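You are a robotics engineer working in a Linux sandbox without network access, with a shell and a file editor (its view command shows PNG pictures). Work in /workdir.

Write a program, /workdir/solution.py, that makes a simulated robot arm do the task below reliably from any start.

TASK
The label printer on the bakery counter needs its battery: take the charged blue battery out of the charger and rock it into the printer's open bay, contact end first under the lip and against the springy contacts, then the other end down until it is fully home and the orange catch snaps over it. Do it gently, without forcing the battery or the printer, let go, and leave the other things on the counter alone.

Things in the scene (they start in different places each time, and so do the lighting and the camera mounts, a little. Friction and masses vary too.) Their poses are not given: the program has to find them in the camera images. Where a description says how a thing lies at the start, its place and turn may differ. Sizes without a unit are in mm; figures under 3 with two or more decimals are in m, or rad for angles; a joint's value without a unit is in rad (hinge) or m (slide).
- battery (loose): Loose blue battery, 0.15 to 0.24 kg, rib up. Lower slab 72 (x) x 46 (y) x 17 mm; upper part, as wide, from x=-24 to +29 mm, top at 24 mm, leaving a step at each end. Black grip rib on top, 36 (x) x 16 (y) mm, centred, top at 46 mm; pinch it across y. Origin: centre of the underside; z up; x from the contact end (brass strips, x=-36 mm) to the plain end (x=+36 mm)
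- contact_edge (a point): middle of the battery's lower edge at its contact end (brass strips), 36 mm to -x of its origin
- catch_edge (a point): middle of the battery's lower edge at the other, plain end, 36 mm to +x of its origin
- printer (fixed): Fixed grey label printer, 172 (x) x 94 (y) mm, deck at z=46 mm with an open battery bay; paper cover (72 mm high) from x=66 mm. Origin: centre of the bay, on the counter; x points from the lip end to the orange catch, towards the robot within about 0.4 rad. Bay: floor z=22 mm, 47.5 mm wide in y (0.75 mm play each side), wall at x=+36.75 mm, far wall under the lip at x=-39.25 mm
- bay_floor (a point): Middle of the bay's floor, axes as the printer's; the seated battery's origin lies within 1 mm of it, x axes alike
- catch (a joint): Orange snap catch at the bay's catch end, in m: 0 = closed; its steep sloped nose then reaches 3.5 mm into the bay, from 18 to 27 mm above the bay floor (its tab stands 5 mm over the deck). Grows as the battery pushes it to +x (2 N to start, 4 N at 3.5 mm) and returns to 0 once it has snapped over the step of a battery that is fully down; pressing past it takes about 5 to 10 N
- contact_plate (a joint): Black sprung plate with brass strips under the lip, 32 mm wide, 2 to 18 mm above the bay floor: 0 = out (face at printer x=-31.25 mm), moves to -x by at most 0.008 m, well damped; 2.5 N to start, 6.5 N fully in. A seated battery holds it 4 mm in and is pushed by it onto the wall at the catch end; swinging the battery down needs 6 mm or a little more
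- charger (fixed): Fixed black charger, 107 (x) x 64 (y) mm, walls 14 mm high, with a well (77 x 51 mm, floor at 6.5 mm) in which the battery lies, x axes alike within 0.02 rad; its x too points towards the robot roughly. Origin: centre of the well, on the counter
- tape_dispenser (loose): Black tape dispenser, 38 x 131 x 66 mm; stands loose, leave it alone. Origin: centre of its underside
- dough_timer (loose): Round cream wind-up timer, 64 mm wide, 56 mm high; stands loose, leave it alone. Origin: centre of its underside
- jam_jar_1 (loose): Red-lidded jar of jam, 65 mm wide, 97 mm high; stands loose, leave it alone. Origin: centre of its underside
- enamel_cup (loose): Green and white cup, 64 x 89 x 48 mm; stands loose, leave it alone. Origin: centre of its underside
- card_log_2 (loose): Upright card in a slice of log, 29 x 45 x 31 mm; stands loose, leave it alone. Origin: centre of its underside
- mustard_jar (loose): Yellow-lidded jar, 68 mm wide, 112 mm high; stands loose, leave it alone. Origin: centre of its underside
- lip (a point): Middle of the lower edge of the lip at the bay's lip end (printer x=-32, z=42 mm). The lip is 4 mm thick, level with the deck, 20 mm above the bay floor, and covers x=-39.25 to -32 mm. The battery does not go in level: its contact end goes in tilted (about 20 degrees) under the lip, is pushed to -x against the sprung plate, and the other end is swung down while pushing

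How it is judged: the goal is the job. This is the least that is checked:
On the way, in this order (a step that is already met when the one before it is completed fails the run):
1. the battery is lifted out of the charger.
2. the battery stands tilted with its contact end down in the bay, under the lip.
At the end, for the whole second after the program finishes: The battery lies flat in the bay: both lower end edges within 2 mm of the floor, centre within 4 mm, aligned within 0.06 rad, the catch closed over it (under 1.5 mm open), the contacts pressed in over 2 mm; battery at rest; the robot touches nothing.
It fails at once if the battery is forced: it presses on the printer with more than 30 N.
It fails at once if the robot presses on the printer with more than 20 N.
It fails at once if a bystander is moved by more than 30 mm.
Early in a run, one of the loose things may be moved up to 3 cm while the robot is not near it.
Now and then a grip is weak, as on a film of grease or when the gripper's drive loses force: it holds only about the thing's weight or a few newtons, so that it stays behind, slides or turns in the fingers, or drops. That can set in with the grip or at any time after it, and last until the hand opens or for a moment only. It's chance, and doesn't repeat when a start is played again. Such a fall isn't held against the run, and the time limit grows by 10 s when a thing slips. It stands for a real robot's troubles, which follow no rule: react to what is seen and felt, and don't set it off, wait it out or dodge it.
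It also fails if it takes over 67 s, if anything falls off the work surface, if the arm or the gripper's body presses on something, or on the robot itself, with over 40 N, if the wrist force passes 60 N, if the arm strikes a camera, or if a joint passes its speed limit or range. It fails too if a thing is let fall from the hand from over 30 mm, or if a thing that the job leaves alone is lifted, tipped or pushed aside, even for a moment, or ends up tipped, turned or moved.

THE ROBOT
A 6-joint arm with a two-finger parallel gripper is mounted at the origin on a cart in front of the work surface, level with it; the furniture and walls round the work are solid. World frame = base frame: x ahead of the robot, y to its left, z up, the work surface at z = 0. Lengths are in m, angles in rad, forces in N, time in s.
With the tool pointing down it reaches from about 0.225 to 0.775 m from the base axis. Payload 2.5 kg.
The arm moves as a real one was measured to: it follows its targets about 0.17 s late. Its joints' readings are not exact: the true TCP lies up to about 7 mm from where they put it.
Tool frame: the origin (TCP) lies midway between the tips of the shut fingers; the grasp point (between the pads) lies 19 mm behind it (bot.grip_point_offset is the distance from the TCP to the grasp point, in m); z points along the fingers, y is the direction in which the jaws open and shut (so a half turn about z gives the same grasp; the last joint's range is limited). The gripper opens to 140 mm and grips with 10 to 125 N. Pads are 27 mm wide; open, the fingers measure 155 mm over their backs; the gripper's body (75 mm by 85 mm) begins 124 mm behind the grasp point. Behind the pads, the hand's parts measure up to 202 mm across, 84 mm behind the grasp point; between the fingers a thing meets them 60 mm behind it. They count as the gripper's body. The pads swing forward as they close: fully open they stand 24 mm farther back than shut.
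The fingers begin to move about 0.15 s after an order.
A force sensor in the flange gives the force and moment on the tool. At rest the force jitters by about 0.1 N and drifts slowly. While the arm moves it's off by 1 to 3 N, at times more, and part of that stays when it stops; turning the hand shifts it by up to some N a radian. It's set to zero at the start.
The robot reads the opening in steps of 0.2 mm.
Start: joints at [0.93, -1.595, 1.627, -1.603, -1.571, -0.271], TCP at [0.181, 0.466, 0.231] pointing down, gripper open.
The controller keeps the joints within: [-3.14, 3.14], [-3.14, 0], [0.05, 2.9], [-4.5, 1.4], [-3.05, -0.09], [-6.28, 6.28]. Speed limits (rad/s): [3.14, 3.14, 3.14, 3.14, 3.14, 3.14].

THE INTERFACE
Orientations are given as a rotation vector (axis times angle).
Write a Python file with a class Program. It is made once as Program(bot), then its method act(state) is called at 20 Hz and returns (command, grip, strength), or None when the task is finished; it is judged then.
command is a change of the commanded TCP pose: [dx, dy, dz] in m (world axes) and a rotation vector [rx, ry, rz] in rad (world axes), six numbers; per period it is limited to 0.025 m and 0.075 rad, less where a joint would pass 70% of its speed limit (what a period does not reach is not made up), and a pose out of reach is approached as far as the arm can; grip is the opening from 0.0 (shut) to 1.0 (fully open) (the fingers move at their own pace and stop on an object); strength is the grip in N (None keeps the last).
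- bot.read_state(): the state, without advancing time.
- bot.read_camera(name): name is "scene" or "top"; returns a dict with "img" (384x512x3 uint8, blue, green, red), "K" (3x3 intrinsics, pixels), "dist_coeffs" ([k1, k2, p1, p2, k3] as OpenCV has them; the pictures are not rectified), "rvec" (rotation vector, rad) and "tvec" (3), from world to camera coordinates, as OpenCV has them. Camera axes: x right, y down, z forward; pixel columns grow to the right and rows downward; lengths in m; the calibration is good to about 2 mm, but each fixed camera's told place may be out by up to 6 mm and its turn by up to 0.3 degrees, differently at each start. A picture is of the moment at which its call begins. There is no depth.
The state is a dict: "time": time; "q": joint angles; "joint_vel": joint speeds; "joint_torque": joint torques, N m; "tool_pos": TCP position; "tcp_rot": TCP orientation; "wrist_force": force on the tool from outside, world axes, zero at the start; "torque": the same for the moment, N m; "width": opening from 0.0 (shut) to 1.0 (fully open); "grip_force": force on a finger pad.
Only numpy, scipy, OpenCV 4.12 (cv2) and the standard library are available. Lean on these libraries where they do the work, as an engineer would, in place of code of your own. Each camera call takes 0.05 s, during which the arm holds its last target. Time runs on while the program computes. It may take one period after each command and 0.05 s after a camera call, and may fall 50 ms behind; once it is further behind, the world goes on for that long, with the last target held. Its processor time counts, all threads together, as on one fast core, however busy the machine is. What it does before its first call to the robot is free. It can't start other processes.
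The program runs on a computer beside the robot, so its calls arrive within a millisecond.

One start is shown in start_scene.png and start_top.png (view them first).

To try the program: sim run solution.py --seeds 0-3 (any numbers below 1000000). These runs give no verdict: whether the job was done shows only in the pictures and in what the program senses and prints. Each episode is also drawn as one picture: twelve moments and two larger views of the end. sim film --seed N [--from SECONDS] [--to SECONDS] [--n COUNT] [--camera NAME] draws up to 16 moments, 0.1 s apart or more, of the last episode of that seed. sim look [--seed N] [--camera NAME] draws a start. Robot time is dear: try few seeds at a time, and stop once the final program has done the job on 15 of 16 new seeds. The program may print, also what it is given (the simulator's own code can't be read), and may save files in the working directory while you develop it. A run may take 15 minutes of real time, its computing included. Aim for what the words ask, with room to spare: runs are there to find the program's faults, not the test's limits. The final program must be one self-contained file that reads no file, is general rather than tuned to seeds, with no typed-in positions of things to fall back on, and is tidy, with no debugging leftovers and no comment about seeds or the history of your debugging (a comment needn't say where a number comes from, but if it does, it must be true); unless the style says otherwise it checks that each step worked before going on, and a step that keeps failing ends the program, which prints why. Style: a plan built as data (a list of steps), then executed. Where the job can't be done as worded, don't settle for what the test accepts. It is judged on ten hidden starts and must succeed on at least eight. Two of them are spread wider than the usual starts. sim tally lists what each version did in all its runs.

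View /workdir/start_scene.png

View /workdir/start_top.png

```bash
cd /workdir; ls -la; sim --help; sim run --help; sim look --help; sim film --help; nproc; python3 -c "import cv2,scipy,numpy;print(cv2.__version__,scipy.__version__,numpy.__version__)"
```

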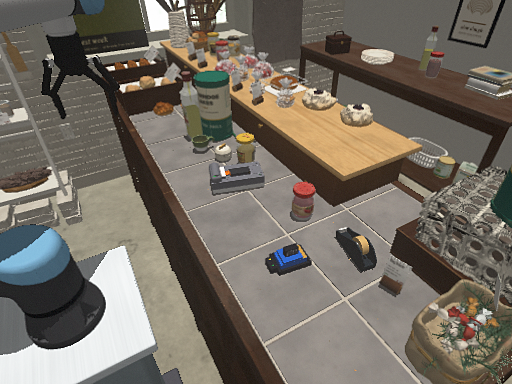

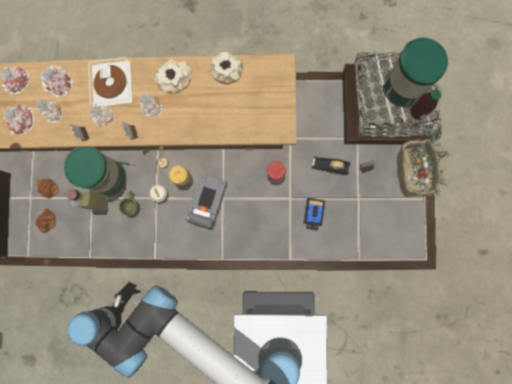

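```text
total 576
drwxr-xr-x  3 agent agent   4096 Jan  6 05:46 .
drwxr-xr-x 23 root  root    4096 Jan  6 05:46 ..
drwxr-xr-x  2 agent agent   4096 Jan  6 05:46 pics
-rw-r--r--  1 agent agent 361151 Jan  1  1970 start_scene.png
-rw-r--r--  1 agent agent 211013 Jan  1  1970 start_top.png
usage: sim [-h] {run,look,film,tally} ...

positional arguments:
  {run,look,film,tally}

options:
  -h, --help            show this help message and exit
usage: sim run [-h] [--seeds SEEDS] [--film] program

positional arguments:
  program

options:
  -h, --help     show this help message and exit
  --seeds SEEDS
  --film
usage: sim look [-h] [--seed SEED] [--camera CAMERA]

options:
  -h, --help       show this help message and exit
  --seed SEED
  --camera CAMERA
usage: sim film [-h] [--seed SEED] [--from START] [--to STOP] [--n N]
                [--camera CAMERA]

options:
  -h, --help       show this help message and exit
  --seed SEED
  --from START
  --to STOP
  --n N
  --camera CAMERA
4
4.12.0 1.16.1 2.3.5
```

```bash
cd /workdir; mkdir -p dev data; cat > dev/grab.py <<'E'
import numpy as np, pickle, os, time
class Program:
    def __init__(s,bot):
        s.bot=bot
        d={n:[bot.read_camera(n) for i in range(3)] for n in ("scene","top")}
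        d['state']=bot.read_state()
        k=len([f for f in os.listdir('/workdir/data') if f.startswith('g')])
        pickle.dump(d,open('/workdir/data/g%02d.pkl'%k,'wb'))
        print(k,d['state'],bot.grip_point_offset,[a for a in dir(bot) if a[0]!='_'])
        for n in ("scene","top"):
            print({a:b for a,b in d[n][0].items() if a!='img'})
    def act(s,st): return None
E
time sim run dev/grab.py --seeds 0-3; ls pics data; sim tally
```

```text
seed 0: ran (1.6 s)
  peaks (forces smoothed over 0.04 s; joint_speed as a share of its limit): {'wrist_N': 0.04, 'joint_speed': 0.0}
  printed:
    2 {'time': 0.3, 'q': array([ 0.929712, -1.5945  ,  1.6272  , -1.603512, -1.5708  , -0.271296]), 'joint_vel': array([ 0.00070886,  0.00182043, -0.00039592,  0.00070155,  0.00030347,
           -0.00099162]), 'joint_torque': array([-2.82380302e-03, -2.28007459e+01, -2.36837712e+01, -2.62412472e+00,
           -2.69377264e-03, -1.69335613e-02]), 'tool_pos': array([0.18070842, 0.4662155 , 0.23120006]), 'tcp_rot': array([-2.59197263e+00, -1.77518233e+00, -2.51626637e-05]), 'wrist_force': array([-0.13721771,  0.01982506, -0.1350821 ]), 'torque': array([-0.00279641,  0.00037775,  0.00539151]), 'grip_force': 0.0, 'width': 1.0003499999999999} 0.0188 ['MotionError', 'grip_point_offset', 'read_camera', 'read_state']
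    {'K': array([[327.25889943,   0.        , 258.24601525],
           [  0.        , 327.25889943, 190.36569949],
           [  0.        ,   0.        ,   1.        ]]), 'dist_coeffs': array([0.01595663, 0.        , 0.        , 0.        , 0.        ]), 'rvec': array([ 2.16123309, -0.59172731,  0.25515166]), 'tvec': array([-0.4277867 ,  0.26694078,  0.74459656])}
    {'K': array([[509.0601746 ,   0.        , 250.83551388],
           [  0.        , 509.0601746 , 191.8113495 ],
           [  0.        ,   0.        ,   1.        ]]), 'dist_coeffs': array([-0.13623711,  0.        ,  0.        ,  0.        ,  0.        ]), 'rvec': array([ 2.14047614, -2.14102581,  0.05674976]), 'tvec': array([0.11828006, 0.57461439, 1.71231144])}
seed 1: ran (1.6 s)
  peaks (forces smoothed over 0.04 s; joint_speed as a share of its limit): {'wrist_N': 0.04, 'joint_speed': 0.0}
  printed:
    1 {'time': 0.3, 'q': array([ 0.9297  , -1.594512,  1.627212, -1.603476, -1.570788, -0.271296]), 'joint_vel': array([ 1.05313163e-03, -6.84271481e-05, -3.92324573e-04, -9.07193355e-04,
           -3.58236515e-05, -3.96455834e-04]), 'joint_torque': array([ 2.62142020e-03, -2.27793059e+01, -2.36993152e+01, -2.59023566e+00,
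            1.12552448e-02, -1.93228281e-02]), 'tool_pos': array([0.18070026, 0.4662018 , 0.23119634]), 'tcp_rot': array([-2.59198351e+00, -1.77516694e+00,  3.44431690e-05]), 'wrist_force': array([-0.20352755, -0.18378305, -0.02678973]), 'torque': array([-0.0024211 , -0.00655237, -0.00839608]), 'grip_force': 0.0, 'width': 1.0003499999999999} 0.0188 ['MotionError', 'grip_point_offset', 'read_camera', 'read_state']
    {'K': array([[327.25889943,   0.        , 258.24601525],
           [  0.        , 327.25889943, 190.36569949],
           [  0.        ,   0.        ,   1.        ]]), 'dist_coeffs': array([0.01595663, 0.        , 0.        , 0.        , 0.        ]), 'rvec': array([ 2.16392292, -0.58015925,  0.2830885 ]), 'tvec': array([-0.44906847,  0.27827503,  0.71942743])}
    {'K': array([[509.0601746 ,   0.        , 250.83551388],
           [  0.        , 509.0601746 , 191.8113495 ],
           [  0.        ,   0.        ,   1.        ]]), 'dist_coeffs': array([-0.13623711,  0.        ,  0.        ,  0.        ,  0.        ]), 'rvec': array([ 2.12837777, -2.17493105,  0.0381362 ]), 'tvec': array([0.11395943, 0.538964  , 1.7193899 ])}
seed 2: ran (1.6 s)
  peaks (forces smoothed over 0.04 s; joint_speed as a share of its limit): {'wrist_N': 0.04, 'joint_speed': 0.0}
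  printed:
    3 {'time': 0.3, 'q': array([ 0.9297  , -1.594488,  1.6272  , -1.603512, -1.570812, -0.271296]), 'joint_vel': array([ 1.49168347e-04,  6.53942281e-05, -1.35185446e-03, -1.38636287e-03,
            1.13623218e-03, -1.71745171e-03]), 'joint_torque': array([ 5.95316317e-03, -2.28076465e+01, -2.36819322e+01, -2.59397983e+00,
           -1.42193609e-03, -2.84730046e-02]), 'tool_pos': array([0.18071781, 0.46621152, 0.23119428]), 'tcp_rot': array([2.59197334e+00, 1.77515997e+00, 1.34191215e-05]), 'wrist_force': array([ 0.15103286, -0.18740665, -0.00175815]), 'torque': array([-0.00635264,  0.00630481, -0.0004867 ]), 'grip_force': 0.0, 'width': 1.0003499999999999} 0.0188 ['MotionError', 'grip_point_offset', 'read_camera', 'read_state']
    {'K': array([[327.25889943,   0.        , 258.24601525],
           [  0.        , 327.25889943, 190.36569949],
           [  0.        ,   0.        ,   1.        ]]), 'dist_coeffs': array([0.01595663, 0.        , 0.        , 0.        , 0.        ]), 'rvec': array([ 2.17815756, -0.56822339,  0.2815376 ]), 'tvec': array([-0.43976686,  0.25387297,  0.74894756])}
    {'K': array([[509.0601746 ,   0.        , 250.83551388],
           [  0.        , 509.0601746 , 191.8113495 ],
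           [  0.        ,   0.        ,   1.        ]]), 'dist_coeffs': array([-0.13623711,  0.        ,  0.        ,  0.        ,  0.        ]), 'rvec': array([ 2.10507121, -2.17436091,  0.04847697]), 'tvec': array([0.12474336, 0.55606051, 1.7398327 ])}
seed 3: ran (1.6 s)
  peaks (forces smoothed over 0.04 s; joint_speed as a share of its limit): {'wrist_N': 0.04, 'joint_speed': 0.0}
  printed:
    0 {'time': 0.3, 'q': array([ 0.929712, -1.594512,  1.6272  , -1.6035  , -1.5708  , -0.271284]), 'joint_vel': array([-0.00068458, -0.00019714,  0.0003593 , -0.00144743,  0.00077854,
           -0.00065056]), 'joint_torque': array([ 3.79125554e-02, -2.27943317e+01, -2.36765238e+01, -2.58190382e+00,
            1.20123781e-02, -3.27054502e-02]), 'tool_pos': array([0.18070547, 0.46621154, 0.23120464]), 'tcp_rot': array([-2.59198328e+00, -1.77516678e+00, -2.51626487e-05]), 'wrist_force': array([-0.00561444,  0.05515964, -0.1221985 ]), 'torque': array([ 0.00308265,  0.00945434, -0.00240672]), 'grip_force': 0.0, 'width': 1.0003499999999999} 0.0188 ['MotionError', 'grip_point_offset', 'read_camera', 'read_state']
    {'K': array([[327.25889943,   0.        , 258.24601525],
           [  0.        , 327.25889943, 190.36569949],
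           [  0.        ,   0.        ,   1.        ]]), 'dist_coeffs': array([0.01595663, 0.        , 0.        , 0.        , 0.        ]), 'rvec': array([ 2.17900434, -0.52108769,  0.28642185]), 'tvec': array([-0.44070324,  0.25971663,  0.74325283])}
    {'K': array([[509.0601746 ,   0.        , 250.83551388],
           [  0.        , 509.0601746 , 191.8113495 ],
           [  0.        ,   0.        ,   1.        ]]), 'dist_coeffs': array([-0.13623711,  0.        ,  0.        ,  0.        ,  0.        ]), 'rvec': array([ 2.1301263 , -2.16283536,  0.03898548]), 'tvec': array([0.1127748 , 0.55290761, 1.73977551])}
4 run
data:
g00.pkl
g01.pkl
g02.pkl
g03.pkl

pics:
version 1, dev/grab.py: 4 runs, on seeds 0-3; peak wrist force 0 N, highest fall 0 mm, largest shift of a thing to be left alone 0 mm
The program as it stands hasn't run.

real	0m15.168s
user	0m0.036s
sys	0m0.012s
```

```bash
cd /workdir; sim look --seed 5; sim look --seed 5 --camera top; ls pics; cat > dev/crop.py <<'E'
import pickle,cv2,numpy as np,glob
rows=[]
for f in sorted(glob.glob('data/g*.pkl'))[:4]:
    d=pickle.load(open(f,'rb'))
    a=d['scene'][0]['img'];b=d['top'][0]['img']
    print(np.std(d['scene'][0]['img'].astype(float)-d['scene'][1]['img']),np.std(d['top'][0]['img'].astype(float)-d['top'][1]['img']))
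    for n in('scene','top'):
        c=d[n][0];R=cv2.Rodrigues(c['rvec'])[0];print(n,-R.T@c['tvec'])
    rows.append(np.hstack([cv2.resize(a[130:330,150:400],None,fx=3,fy=3,interpolation=cv2.INTER_CUBIC),cv2.resize(b[140:260,160:370],None,fx=5,fy=5,interpolation=cv2.INTER_CUBIC)]))
cv2.imwrite('dev/a.png',np.vstack(rows[:2]));cv2.imwrite('dev/b.png',np.vstack(rows[2:]))
E
python3 dev/crop.py
```

View /workdir/dev/a.png

View /workdir/dev/b.png

```text
picture: /workdir/pics/look_1.png
picture: /workdir/pics/look_2.png
look_1.png
look_2.png
2.303675025032774 0.5573220239667732
scene [ 0.17869338 -0.57966805  0.66794496]
top [0.38988496 0.0057202  1.78695294]
2.2006101089816856 0.5562596707128097
scene [ 0.18997645 -0.57265938  0.65775793]
top [0.38836272 0.01367089 1.76316706]
1.9923359861103698 0.5526356242135291
scene [ 0.17380535 -0.59104421  0.65508879]
top [0.38858649 0.02436148 1.76765081]
2.2678263999039427 0.555314104086433
scene [ 0.16914039 -0.59134418  0.66368095]
top [0.37463465 0.00614632 1.79203603]
```

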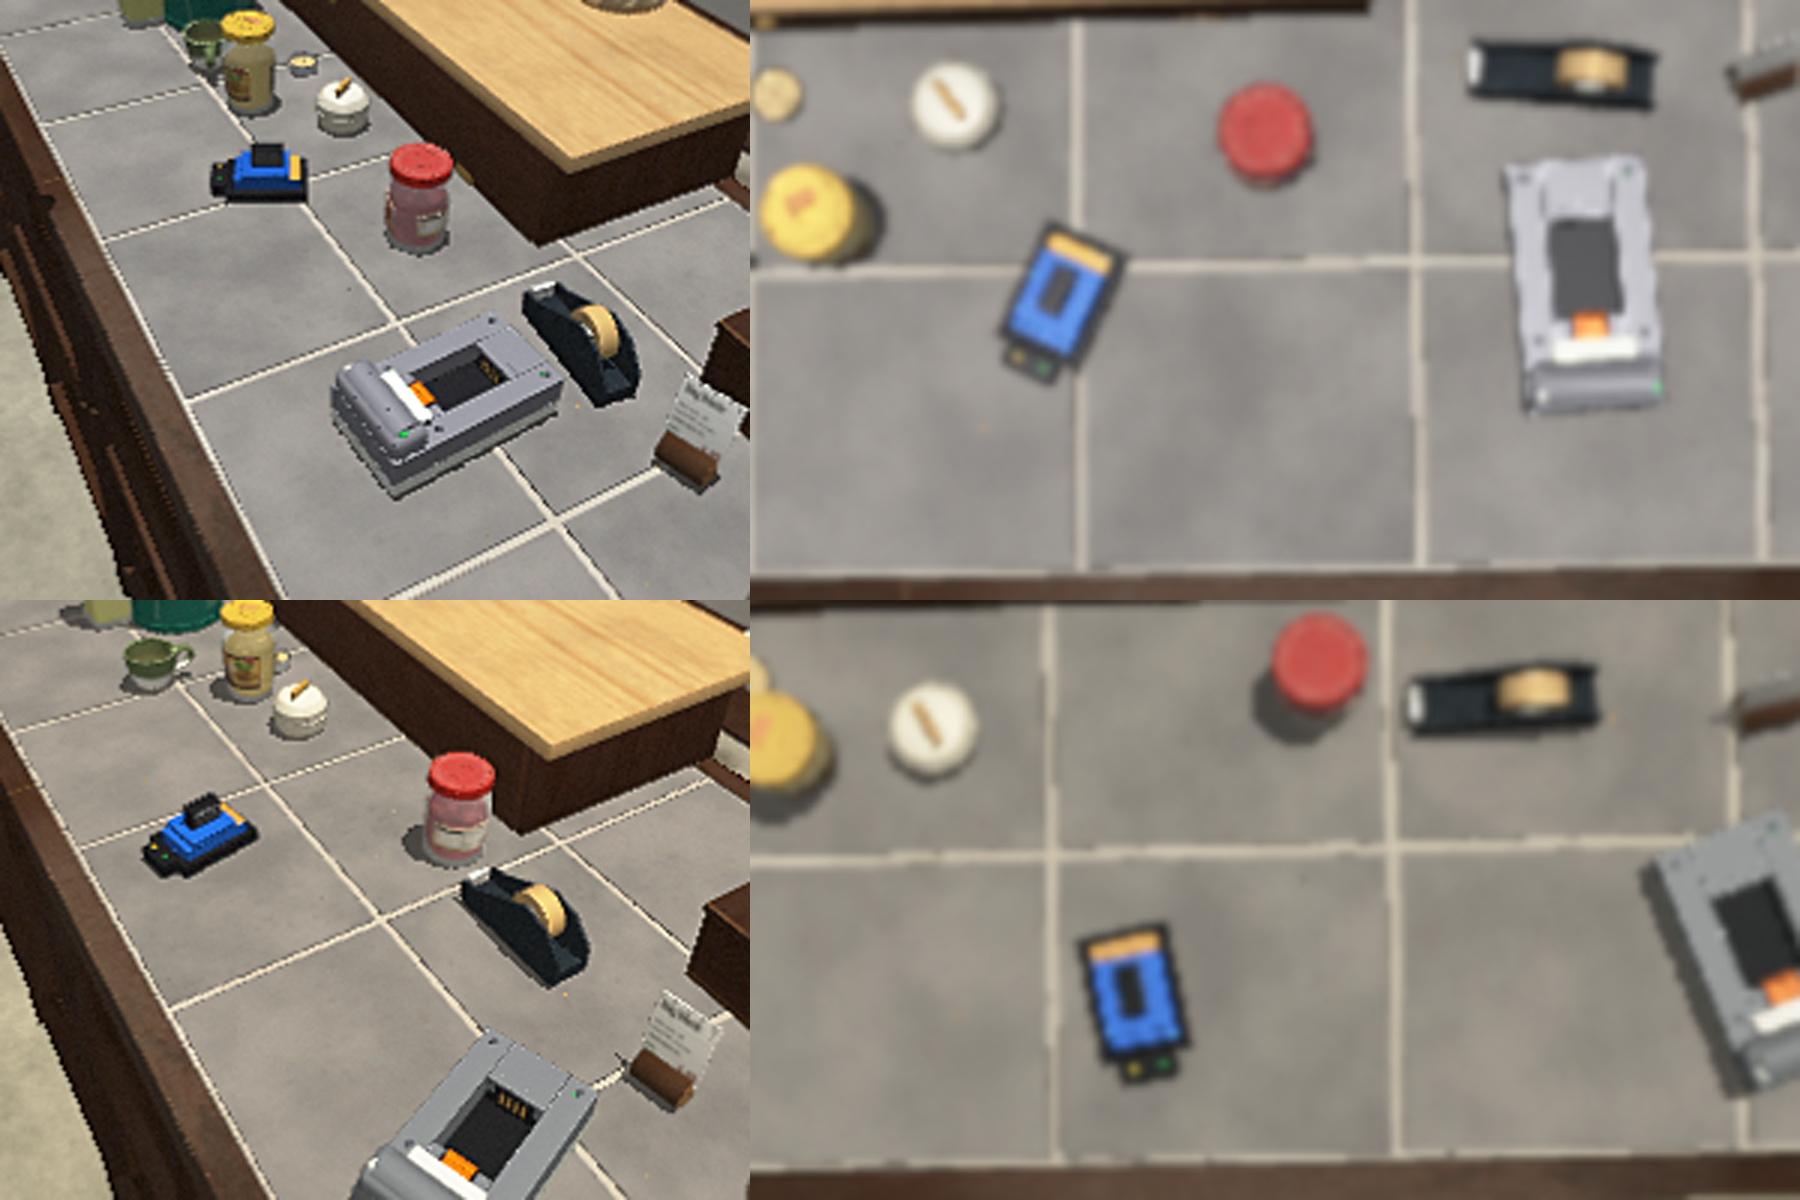

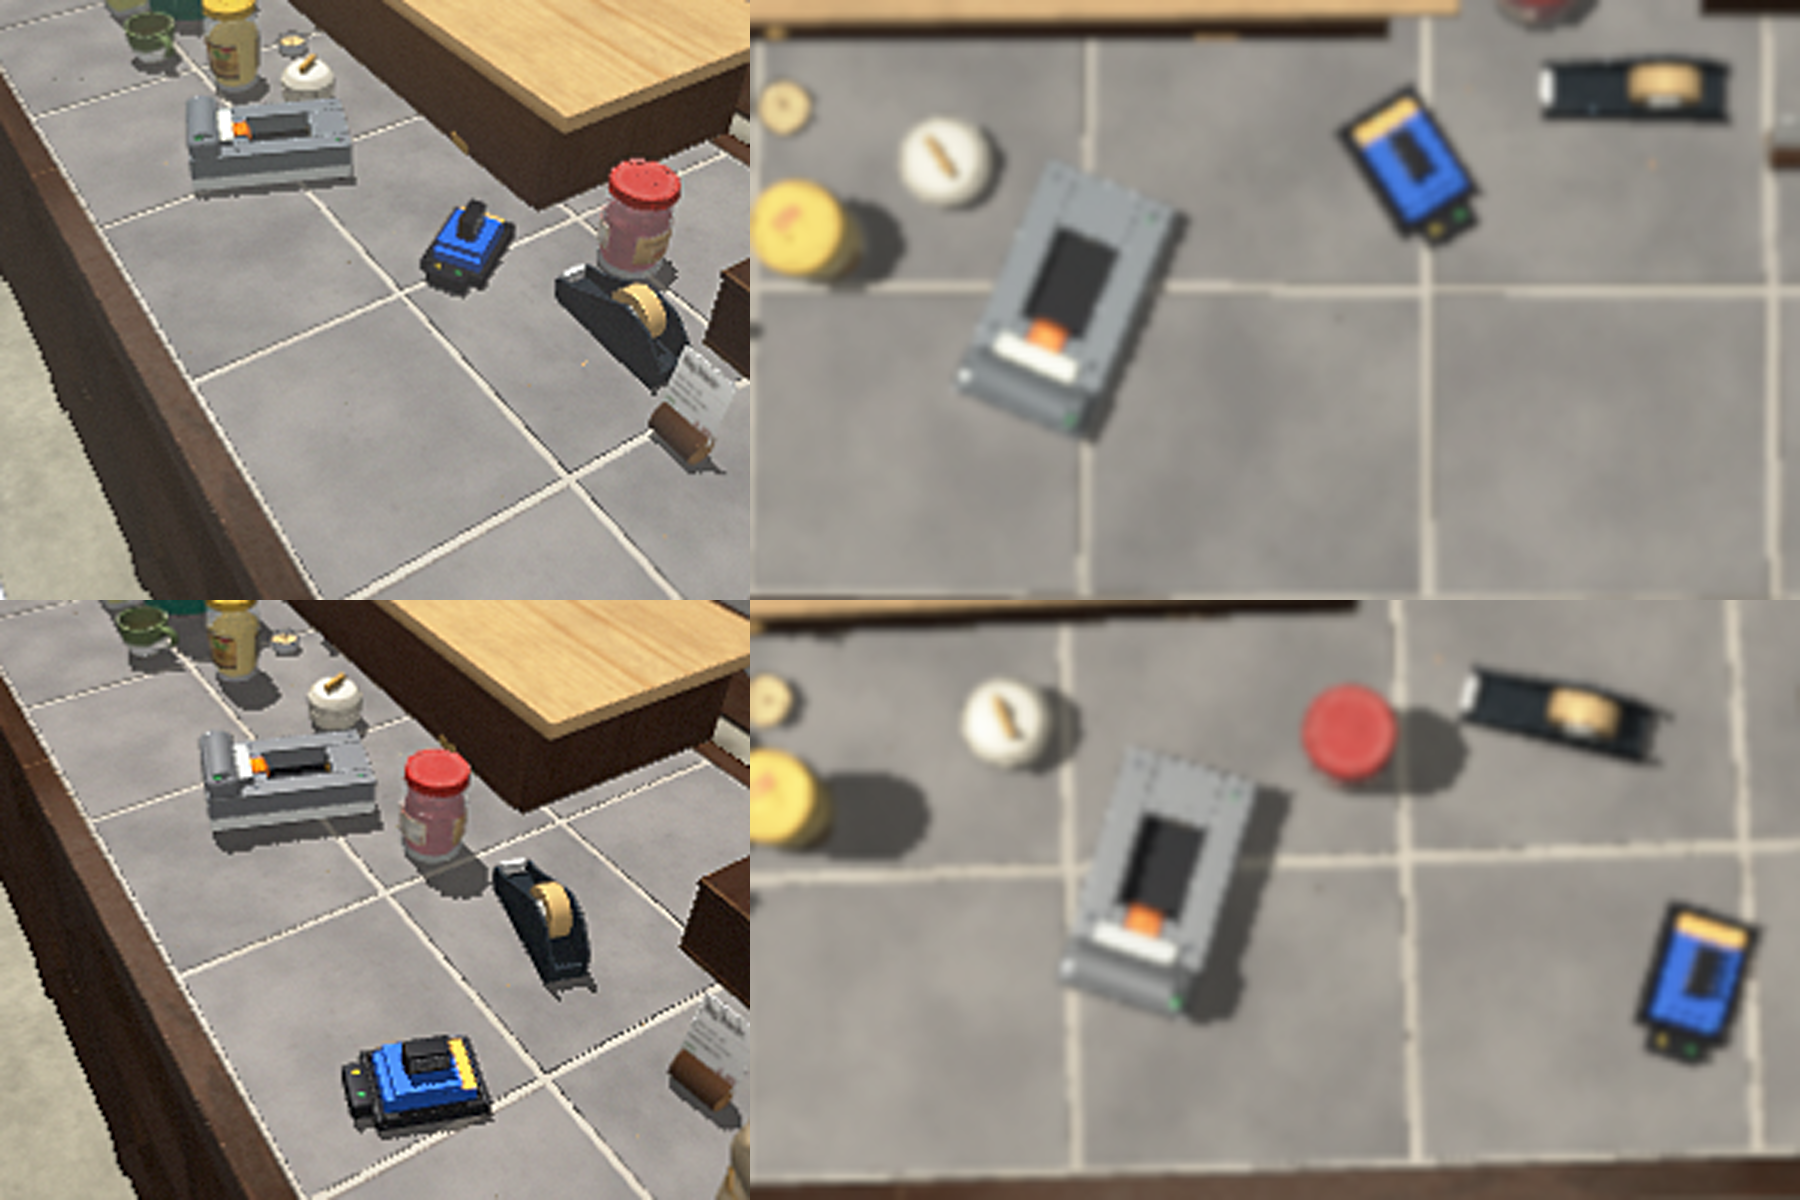

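```bash
cd /workdir; python3 -c "
import cv2,pickle,numpy as np
print(cv2.imread('pics/look_1.png').shape)
d=[pickle.load(open('data/g%02d.pkl'%k,'rb')) for k in range(4)]
def c(k,x,y,n='scene'):
    a=np.mean([e['img'] for e in d[k][n]],0).astype('uint8');return cv2.resize(a[y-40:y+40,x-45:x+45],None,fx=10,fy=10,interpolation=cv2.INTER_NEAREST)
cv2.imwrite('dev/a.png',np.vstack([np.hstack([c(0,298,264),c(1,305,315)]),np.hstack([c(3,288,292),c(3,247,192)])]))
"
```

View /workdir/dev/a.png

```text
(384, 512, 3)
```

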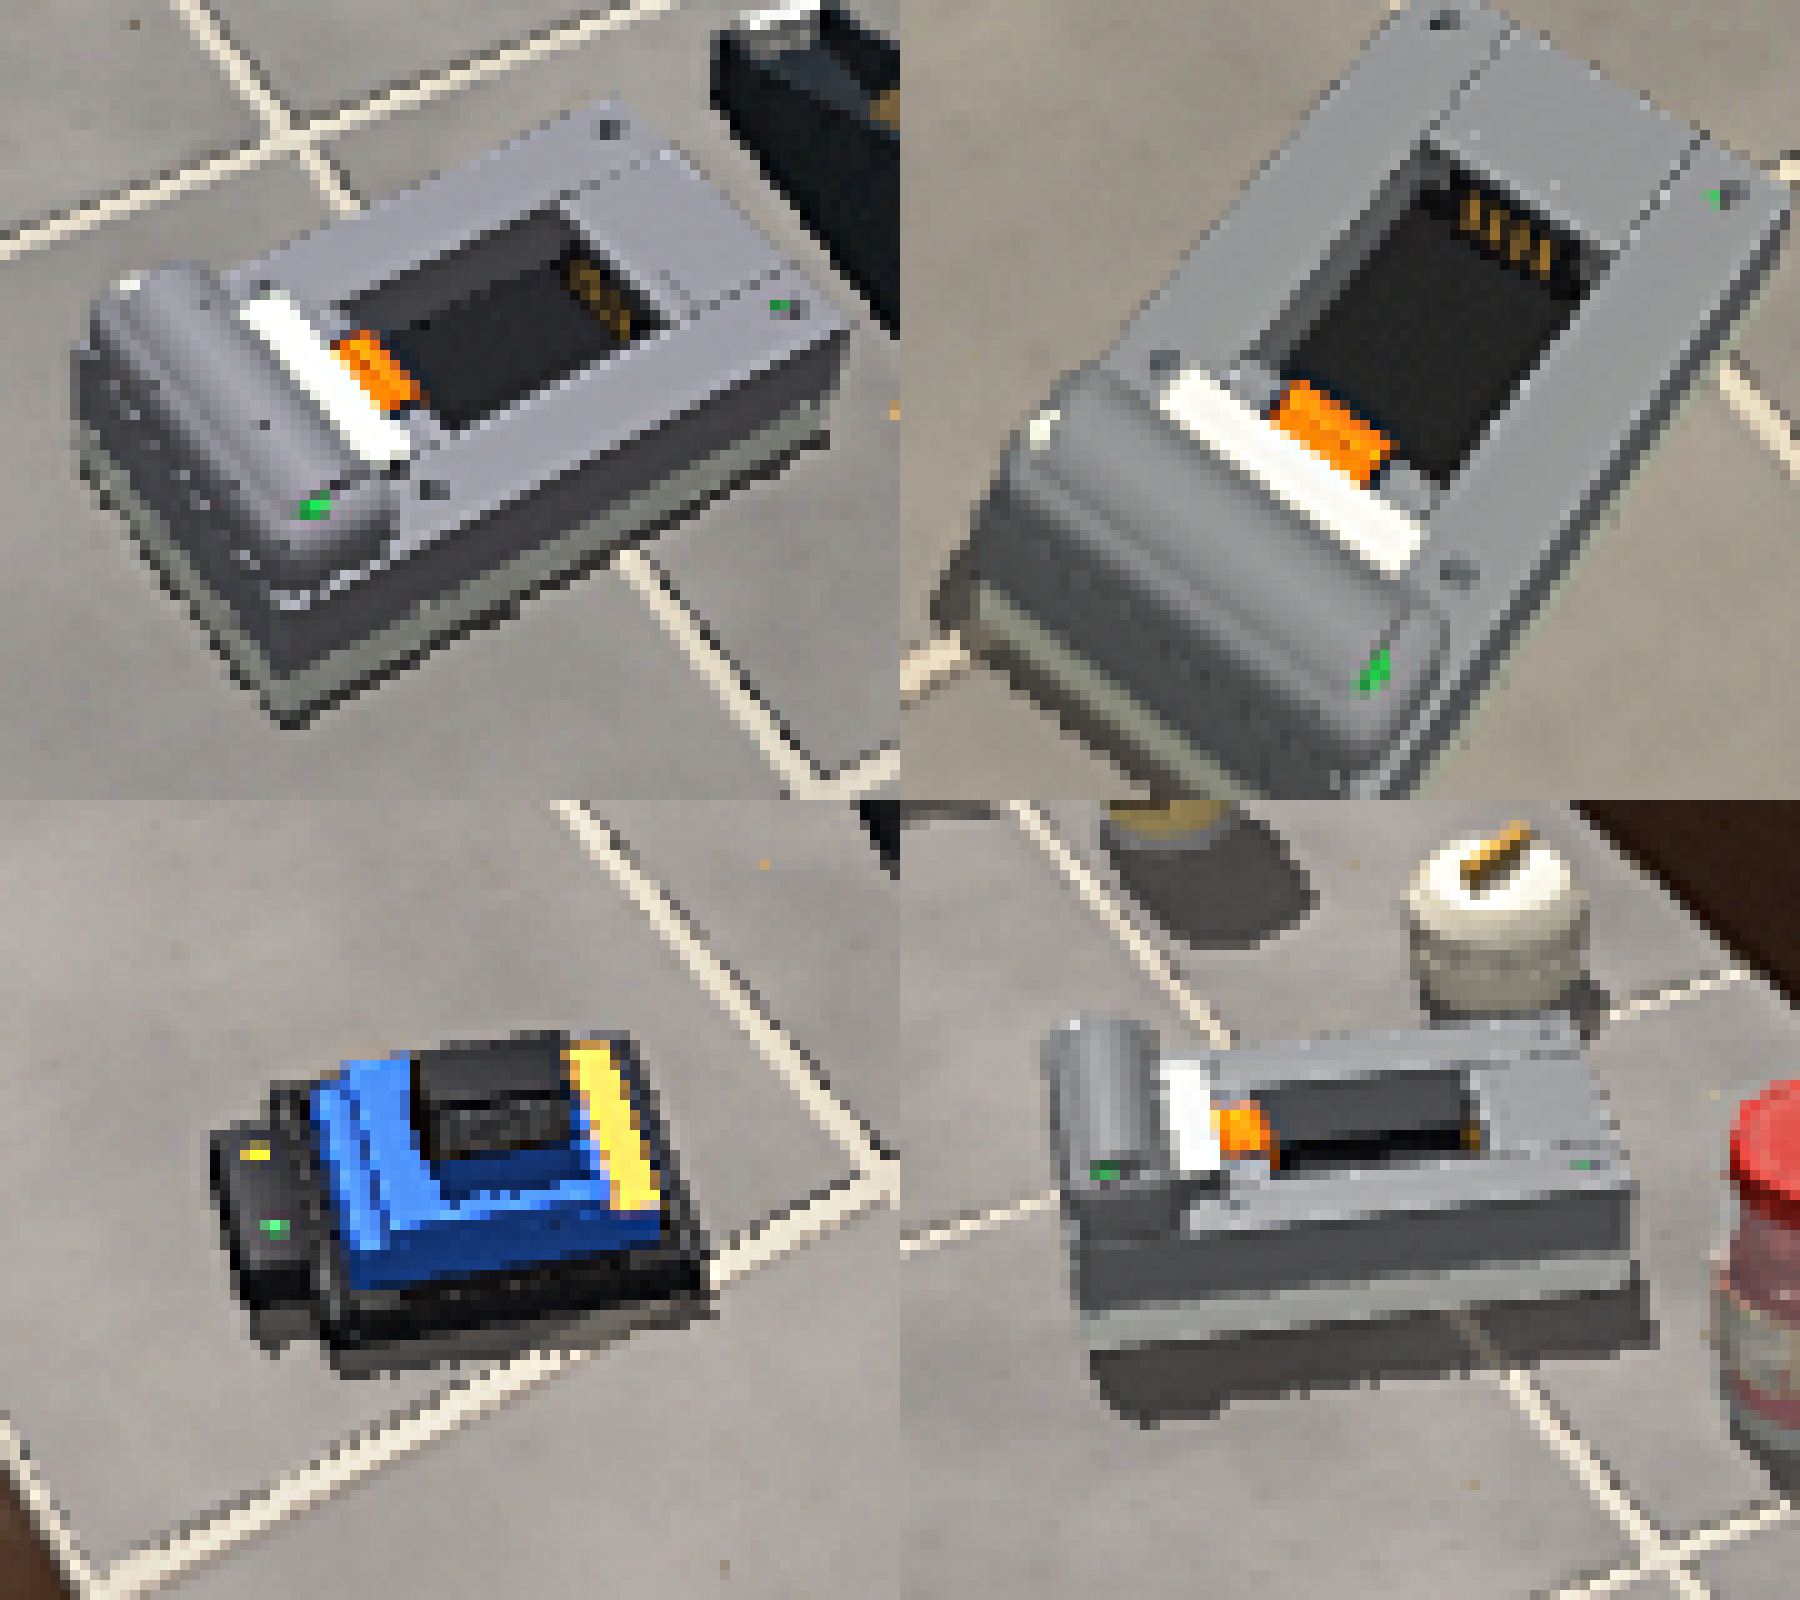

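```bash
cd /workdir; cat > dev/rect.py <<'E'
import pickle,cv2,numpy as np,glob
from scipy.optimize import least_squares
def proj(c,P): return cv2.projectPoints(np.asarray(P,float).reshape(-1,3),c['rvec'],c['tvec'],c['K'],c['dist_coeffs'])[0].reshape(-1,2)
def back(c,uv,z):
    n=cv2.undistortPoints(np.asarray(uv,float).reshape(-1,1,2),c['K'],c['dist_coeffs']).reshape(-1,2)
    R=cv2.Rodrigues(c['rvec'])[0];o=-R.T@c['tvec'];d=np.c_[n,np.ones(len(n))]@R
    return o+d*((z-o[2])/d[:,2])[:,None]
rows=[]
for k in range(4):
    d=pickle.load(open('data/g%02d.pkl'%k,'rb'));row=[]
    for n in('top','scene'):
        c=d[n][0];im=np.mean([e['img'] for e in d[n]],0).astype('uint8')
        h=cv2.cvtColor(im,cv2.COLOR_BGR2HSV)
        m=((h[...,0]>5)&(h[...,0]<19)&(h[...,1]>150)&(h[...,2]>200)).astype('uint8')
        N,l,st,ce=cv2.connectedComponentsWithStats(m)
        P=back(c,ce[1:],.05);ok=[i for i in range(N-1) if .4<P[i,0]<.7 and abs(P[i,1])<.4 and st[i+1,4]>8]
        print(k,n,[(P[i].round(4),st[i+1,4],h[l==i+1].mean(0).round()) for i in ok])
        p=P[ok[np.argmax([st[i+1,4] for i in ok])]]
        m=((im[...,0].astype(int)-im[...,2])>90).astype('uint8')
        N,l,st,ce=cv2.connectedComponentsWithStats(m)
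        P=back(c,ce[1:],.03);print('  blue',[(P[i].round(3),st[i+1,4],h[l==i+1].mean(0).round()) for i in range(N-1) if st[i+1,4]>8])
        g=cv2.cvtColor(im,cv2.COLOR_BGR2GRAY).astype('float32')
        def grid(p,a,xs,ys):
            X,Y=np.meshgrid(xs,ys);return np.stack([p[0]+np.cos(a)*X-np.sin(a)*Y,p[1]+np.sin(a)*X+np.cos(a)*Y,0*X+.046],-1)
        def samp(I,G):
            uv=proj(c,G).astype('float32').reshape(G.shape[:2]+(2,));return cv2.remap(I,uv[...,0],uv[...,1],cv2.INTER_LINEAR)
        A=np.arange(2.3,4,.005);xs=np.linspace(-.07,-.02,20)
        a=A[np.argmax([samp(g,grid(p,a,xs,[-.03,-.027,.027,.03])).mean()-samp(g,grid(p,a,xs,[-.02,-.017,.017,.02])).mean() for a in A])]
        print('  yaw',a)
        G=grid(p,a,np.arange(-.1,.11,.00025)-.042,np.arange(-.055,.055,.00025));r=samp(im,G)
        for x in range(0,840,40): cv2.line(r,(x,0),(x,30 if x==400 else 12),(0,0,255))
        row.append(r)
    rows.append(np.hstack(row))
cv2.imwrite('dev/a.png',np.vstack(rows))
E
python3 dev/rect.py
```

View /workdir/dev/a.png

```text
0 top [(array([ 0.5072, -0.1572,  0.05  ]), np.int32(10), array([ 13., 160., 230.]))]
  blue [(array([0.525, 0.21 , 0.03 ]), np.int32(157), array([109., 144., 215.]))]
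  yaw 3.184999999999981
0 scene [(array([ 0.5028, -0.1548,  0.05  ]), np.int32(27), array([ 15., 239., 247.]))]
  blue [(array([0.52 , 0.207, 0.03 ]), np.int32(98), array([109., 212., 201.])), (array([-0.054,  0.194,  0.03 ]), np.int32(87), array([101., 103., 233.])), (array([-0.115,  0.188,  0.03 ]), np.int32(9), array([101., 104., 226.]))]
  yaw 3.2599999999999794
1 top [(array([ 0.4445, -0.285 ,  0.05  ]), np.int32(20), array([ 12., 170., 232.]))]
  blue [(array([0.443, 0.151, 0.03 ]), np.int32(179), array([109., 171., 196.]))]
  yaw 3.4949999999999743
1 scene [(array([ 0.4508, -0.2972,  0.05  ]), np.int32(47), array([ 16., 243., 252.]))]
  blue [(array([0.448, 0.125, 0.03 ]), np.int32(222), array([108., 211., 189.]))]
  yaw 3.4849999999999746
2 top [(array([0.5233, 0.2249, 0.05  ]), np.int32(15), array([ 14., 162., 239.]))]
  blue [(array([ 0.637, -0.027,  0.03 ]), np.int32(175), array([110., 172., 196.]))]
  yaw 2.76499999999999
2 scene [(array([0.519 , 0.2272, 0.05  ]), np.int32(17), array([ 14., 216., 245.]))]
  blue [(array([ 0.64 , -0.025,  0.03 ]), np.int32(120), array([110., 193., 227.])), (array([ 0.612, -0.043,  0.03 ]), np.int32(28), array([110., 192., 237.])), (array([-0.084,  0.342,  0.03 ]), np.int32(108), array([100.,  99., 245.])), (array([-0.122,  0.312,  0.03 ]), np.int32(13), array([100.,  97., 245.]))]
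  yaw 2.8199999999999887
3 top [(array([0.5189, 0.1505, 0.05  ]), np.int32(17), array([ 13., 168., 237.]))]
  blue [(array([ 0.459, -0.224,  0.03 ]), np.int32(158), array([110., 174., 194.]))]
  yaw 2.799999999999989
3 scene []
Traceback (most recent call last):
  File "/workdir/dev/rect.py", line 18, in <module>
    p=P[ok[np.argmax([st[i+1,4] for i in ok])]]
           ~~~~~~~~~^^^^^^^^^^^^^^^^^^^^^^^^^
ValueError: attempt to get argmax of an empty sequence
```

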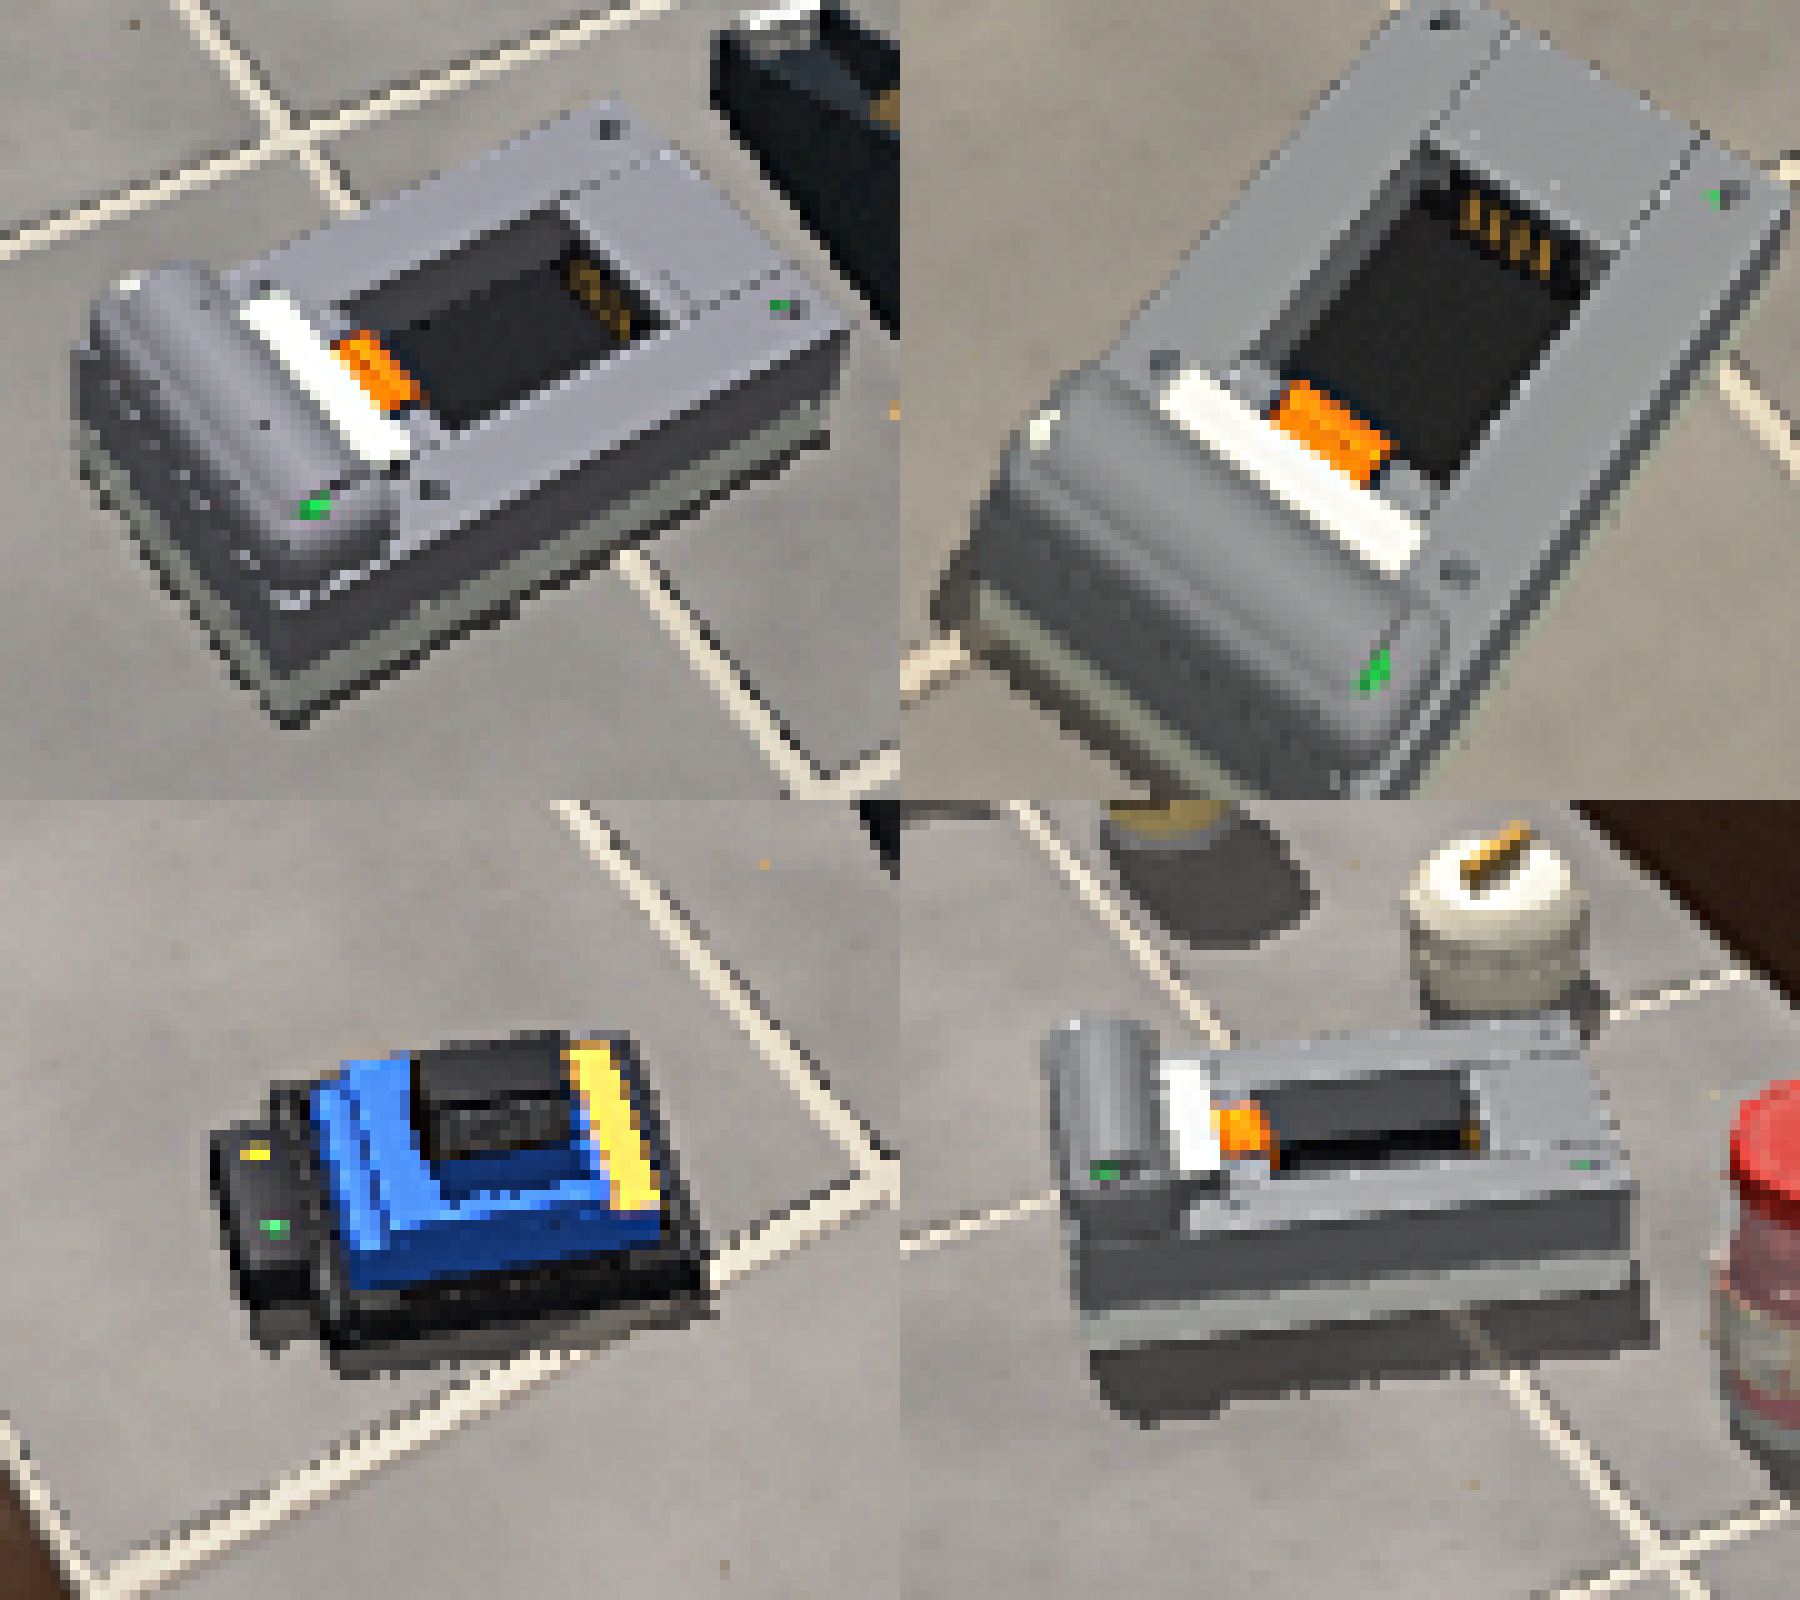

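```bash
cd /workdir; sed -i 's/(h\[...,1\]>150)&(h\[...,2\]>200)/(h[...,1]>150)\&(h[...,2]>215)/; s/st\[i+1,4\]>8\]$/st[i+1,4]>4]/; s/(h\[...,0\]<19)/(h[...,0]<21)/' dev/rect.py; python3 dev/rect.py | tail -5
```

View /workdir/dev/a.png

```text
0 top []
Traceback (most recent call last):
  File "/workdir/dev/rect.py", line 18, in <module>
    p=P[ok[np.argmax([st[i+1,4] for i in ok])]]
           ~~~~~~~~~^^^^^^^^^^^^^^^^^^^^^^^^^
ValueError: attempt to get argmax of an empty sequence
```

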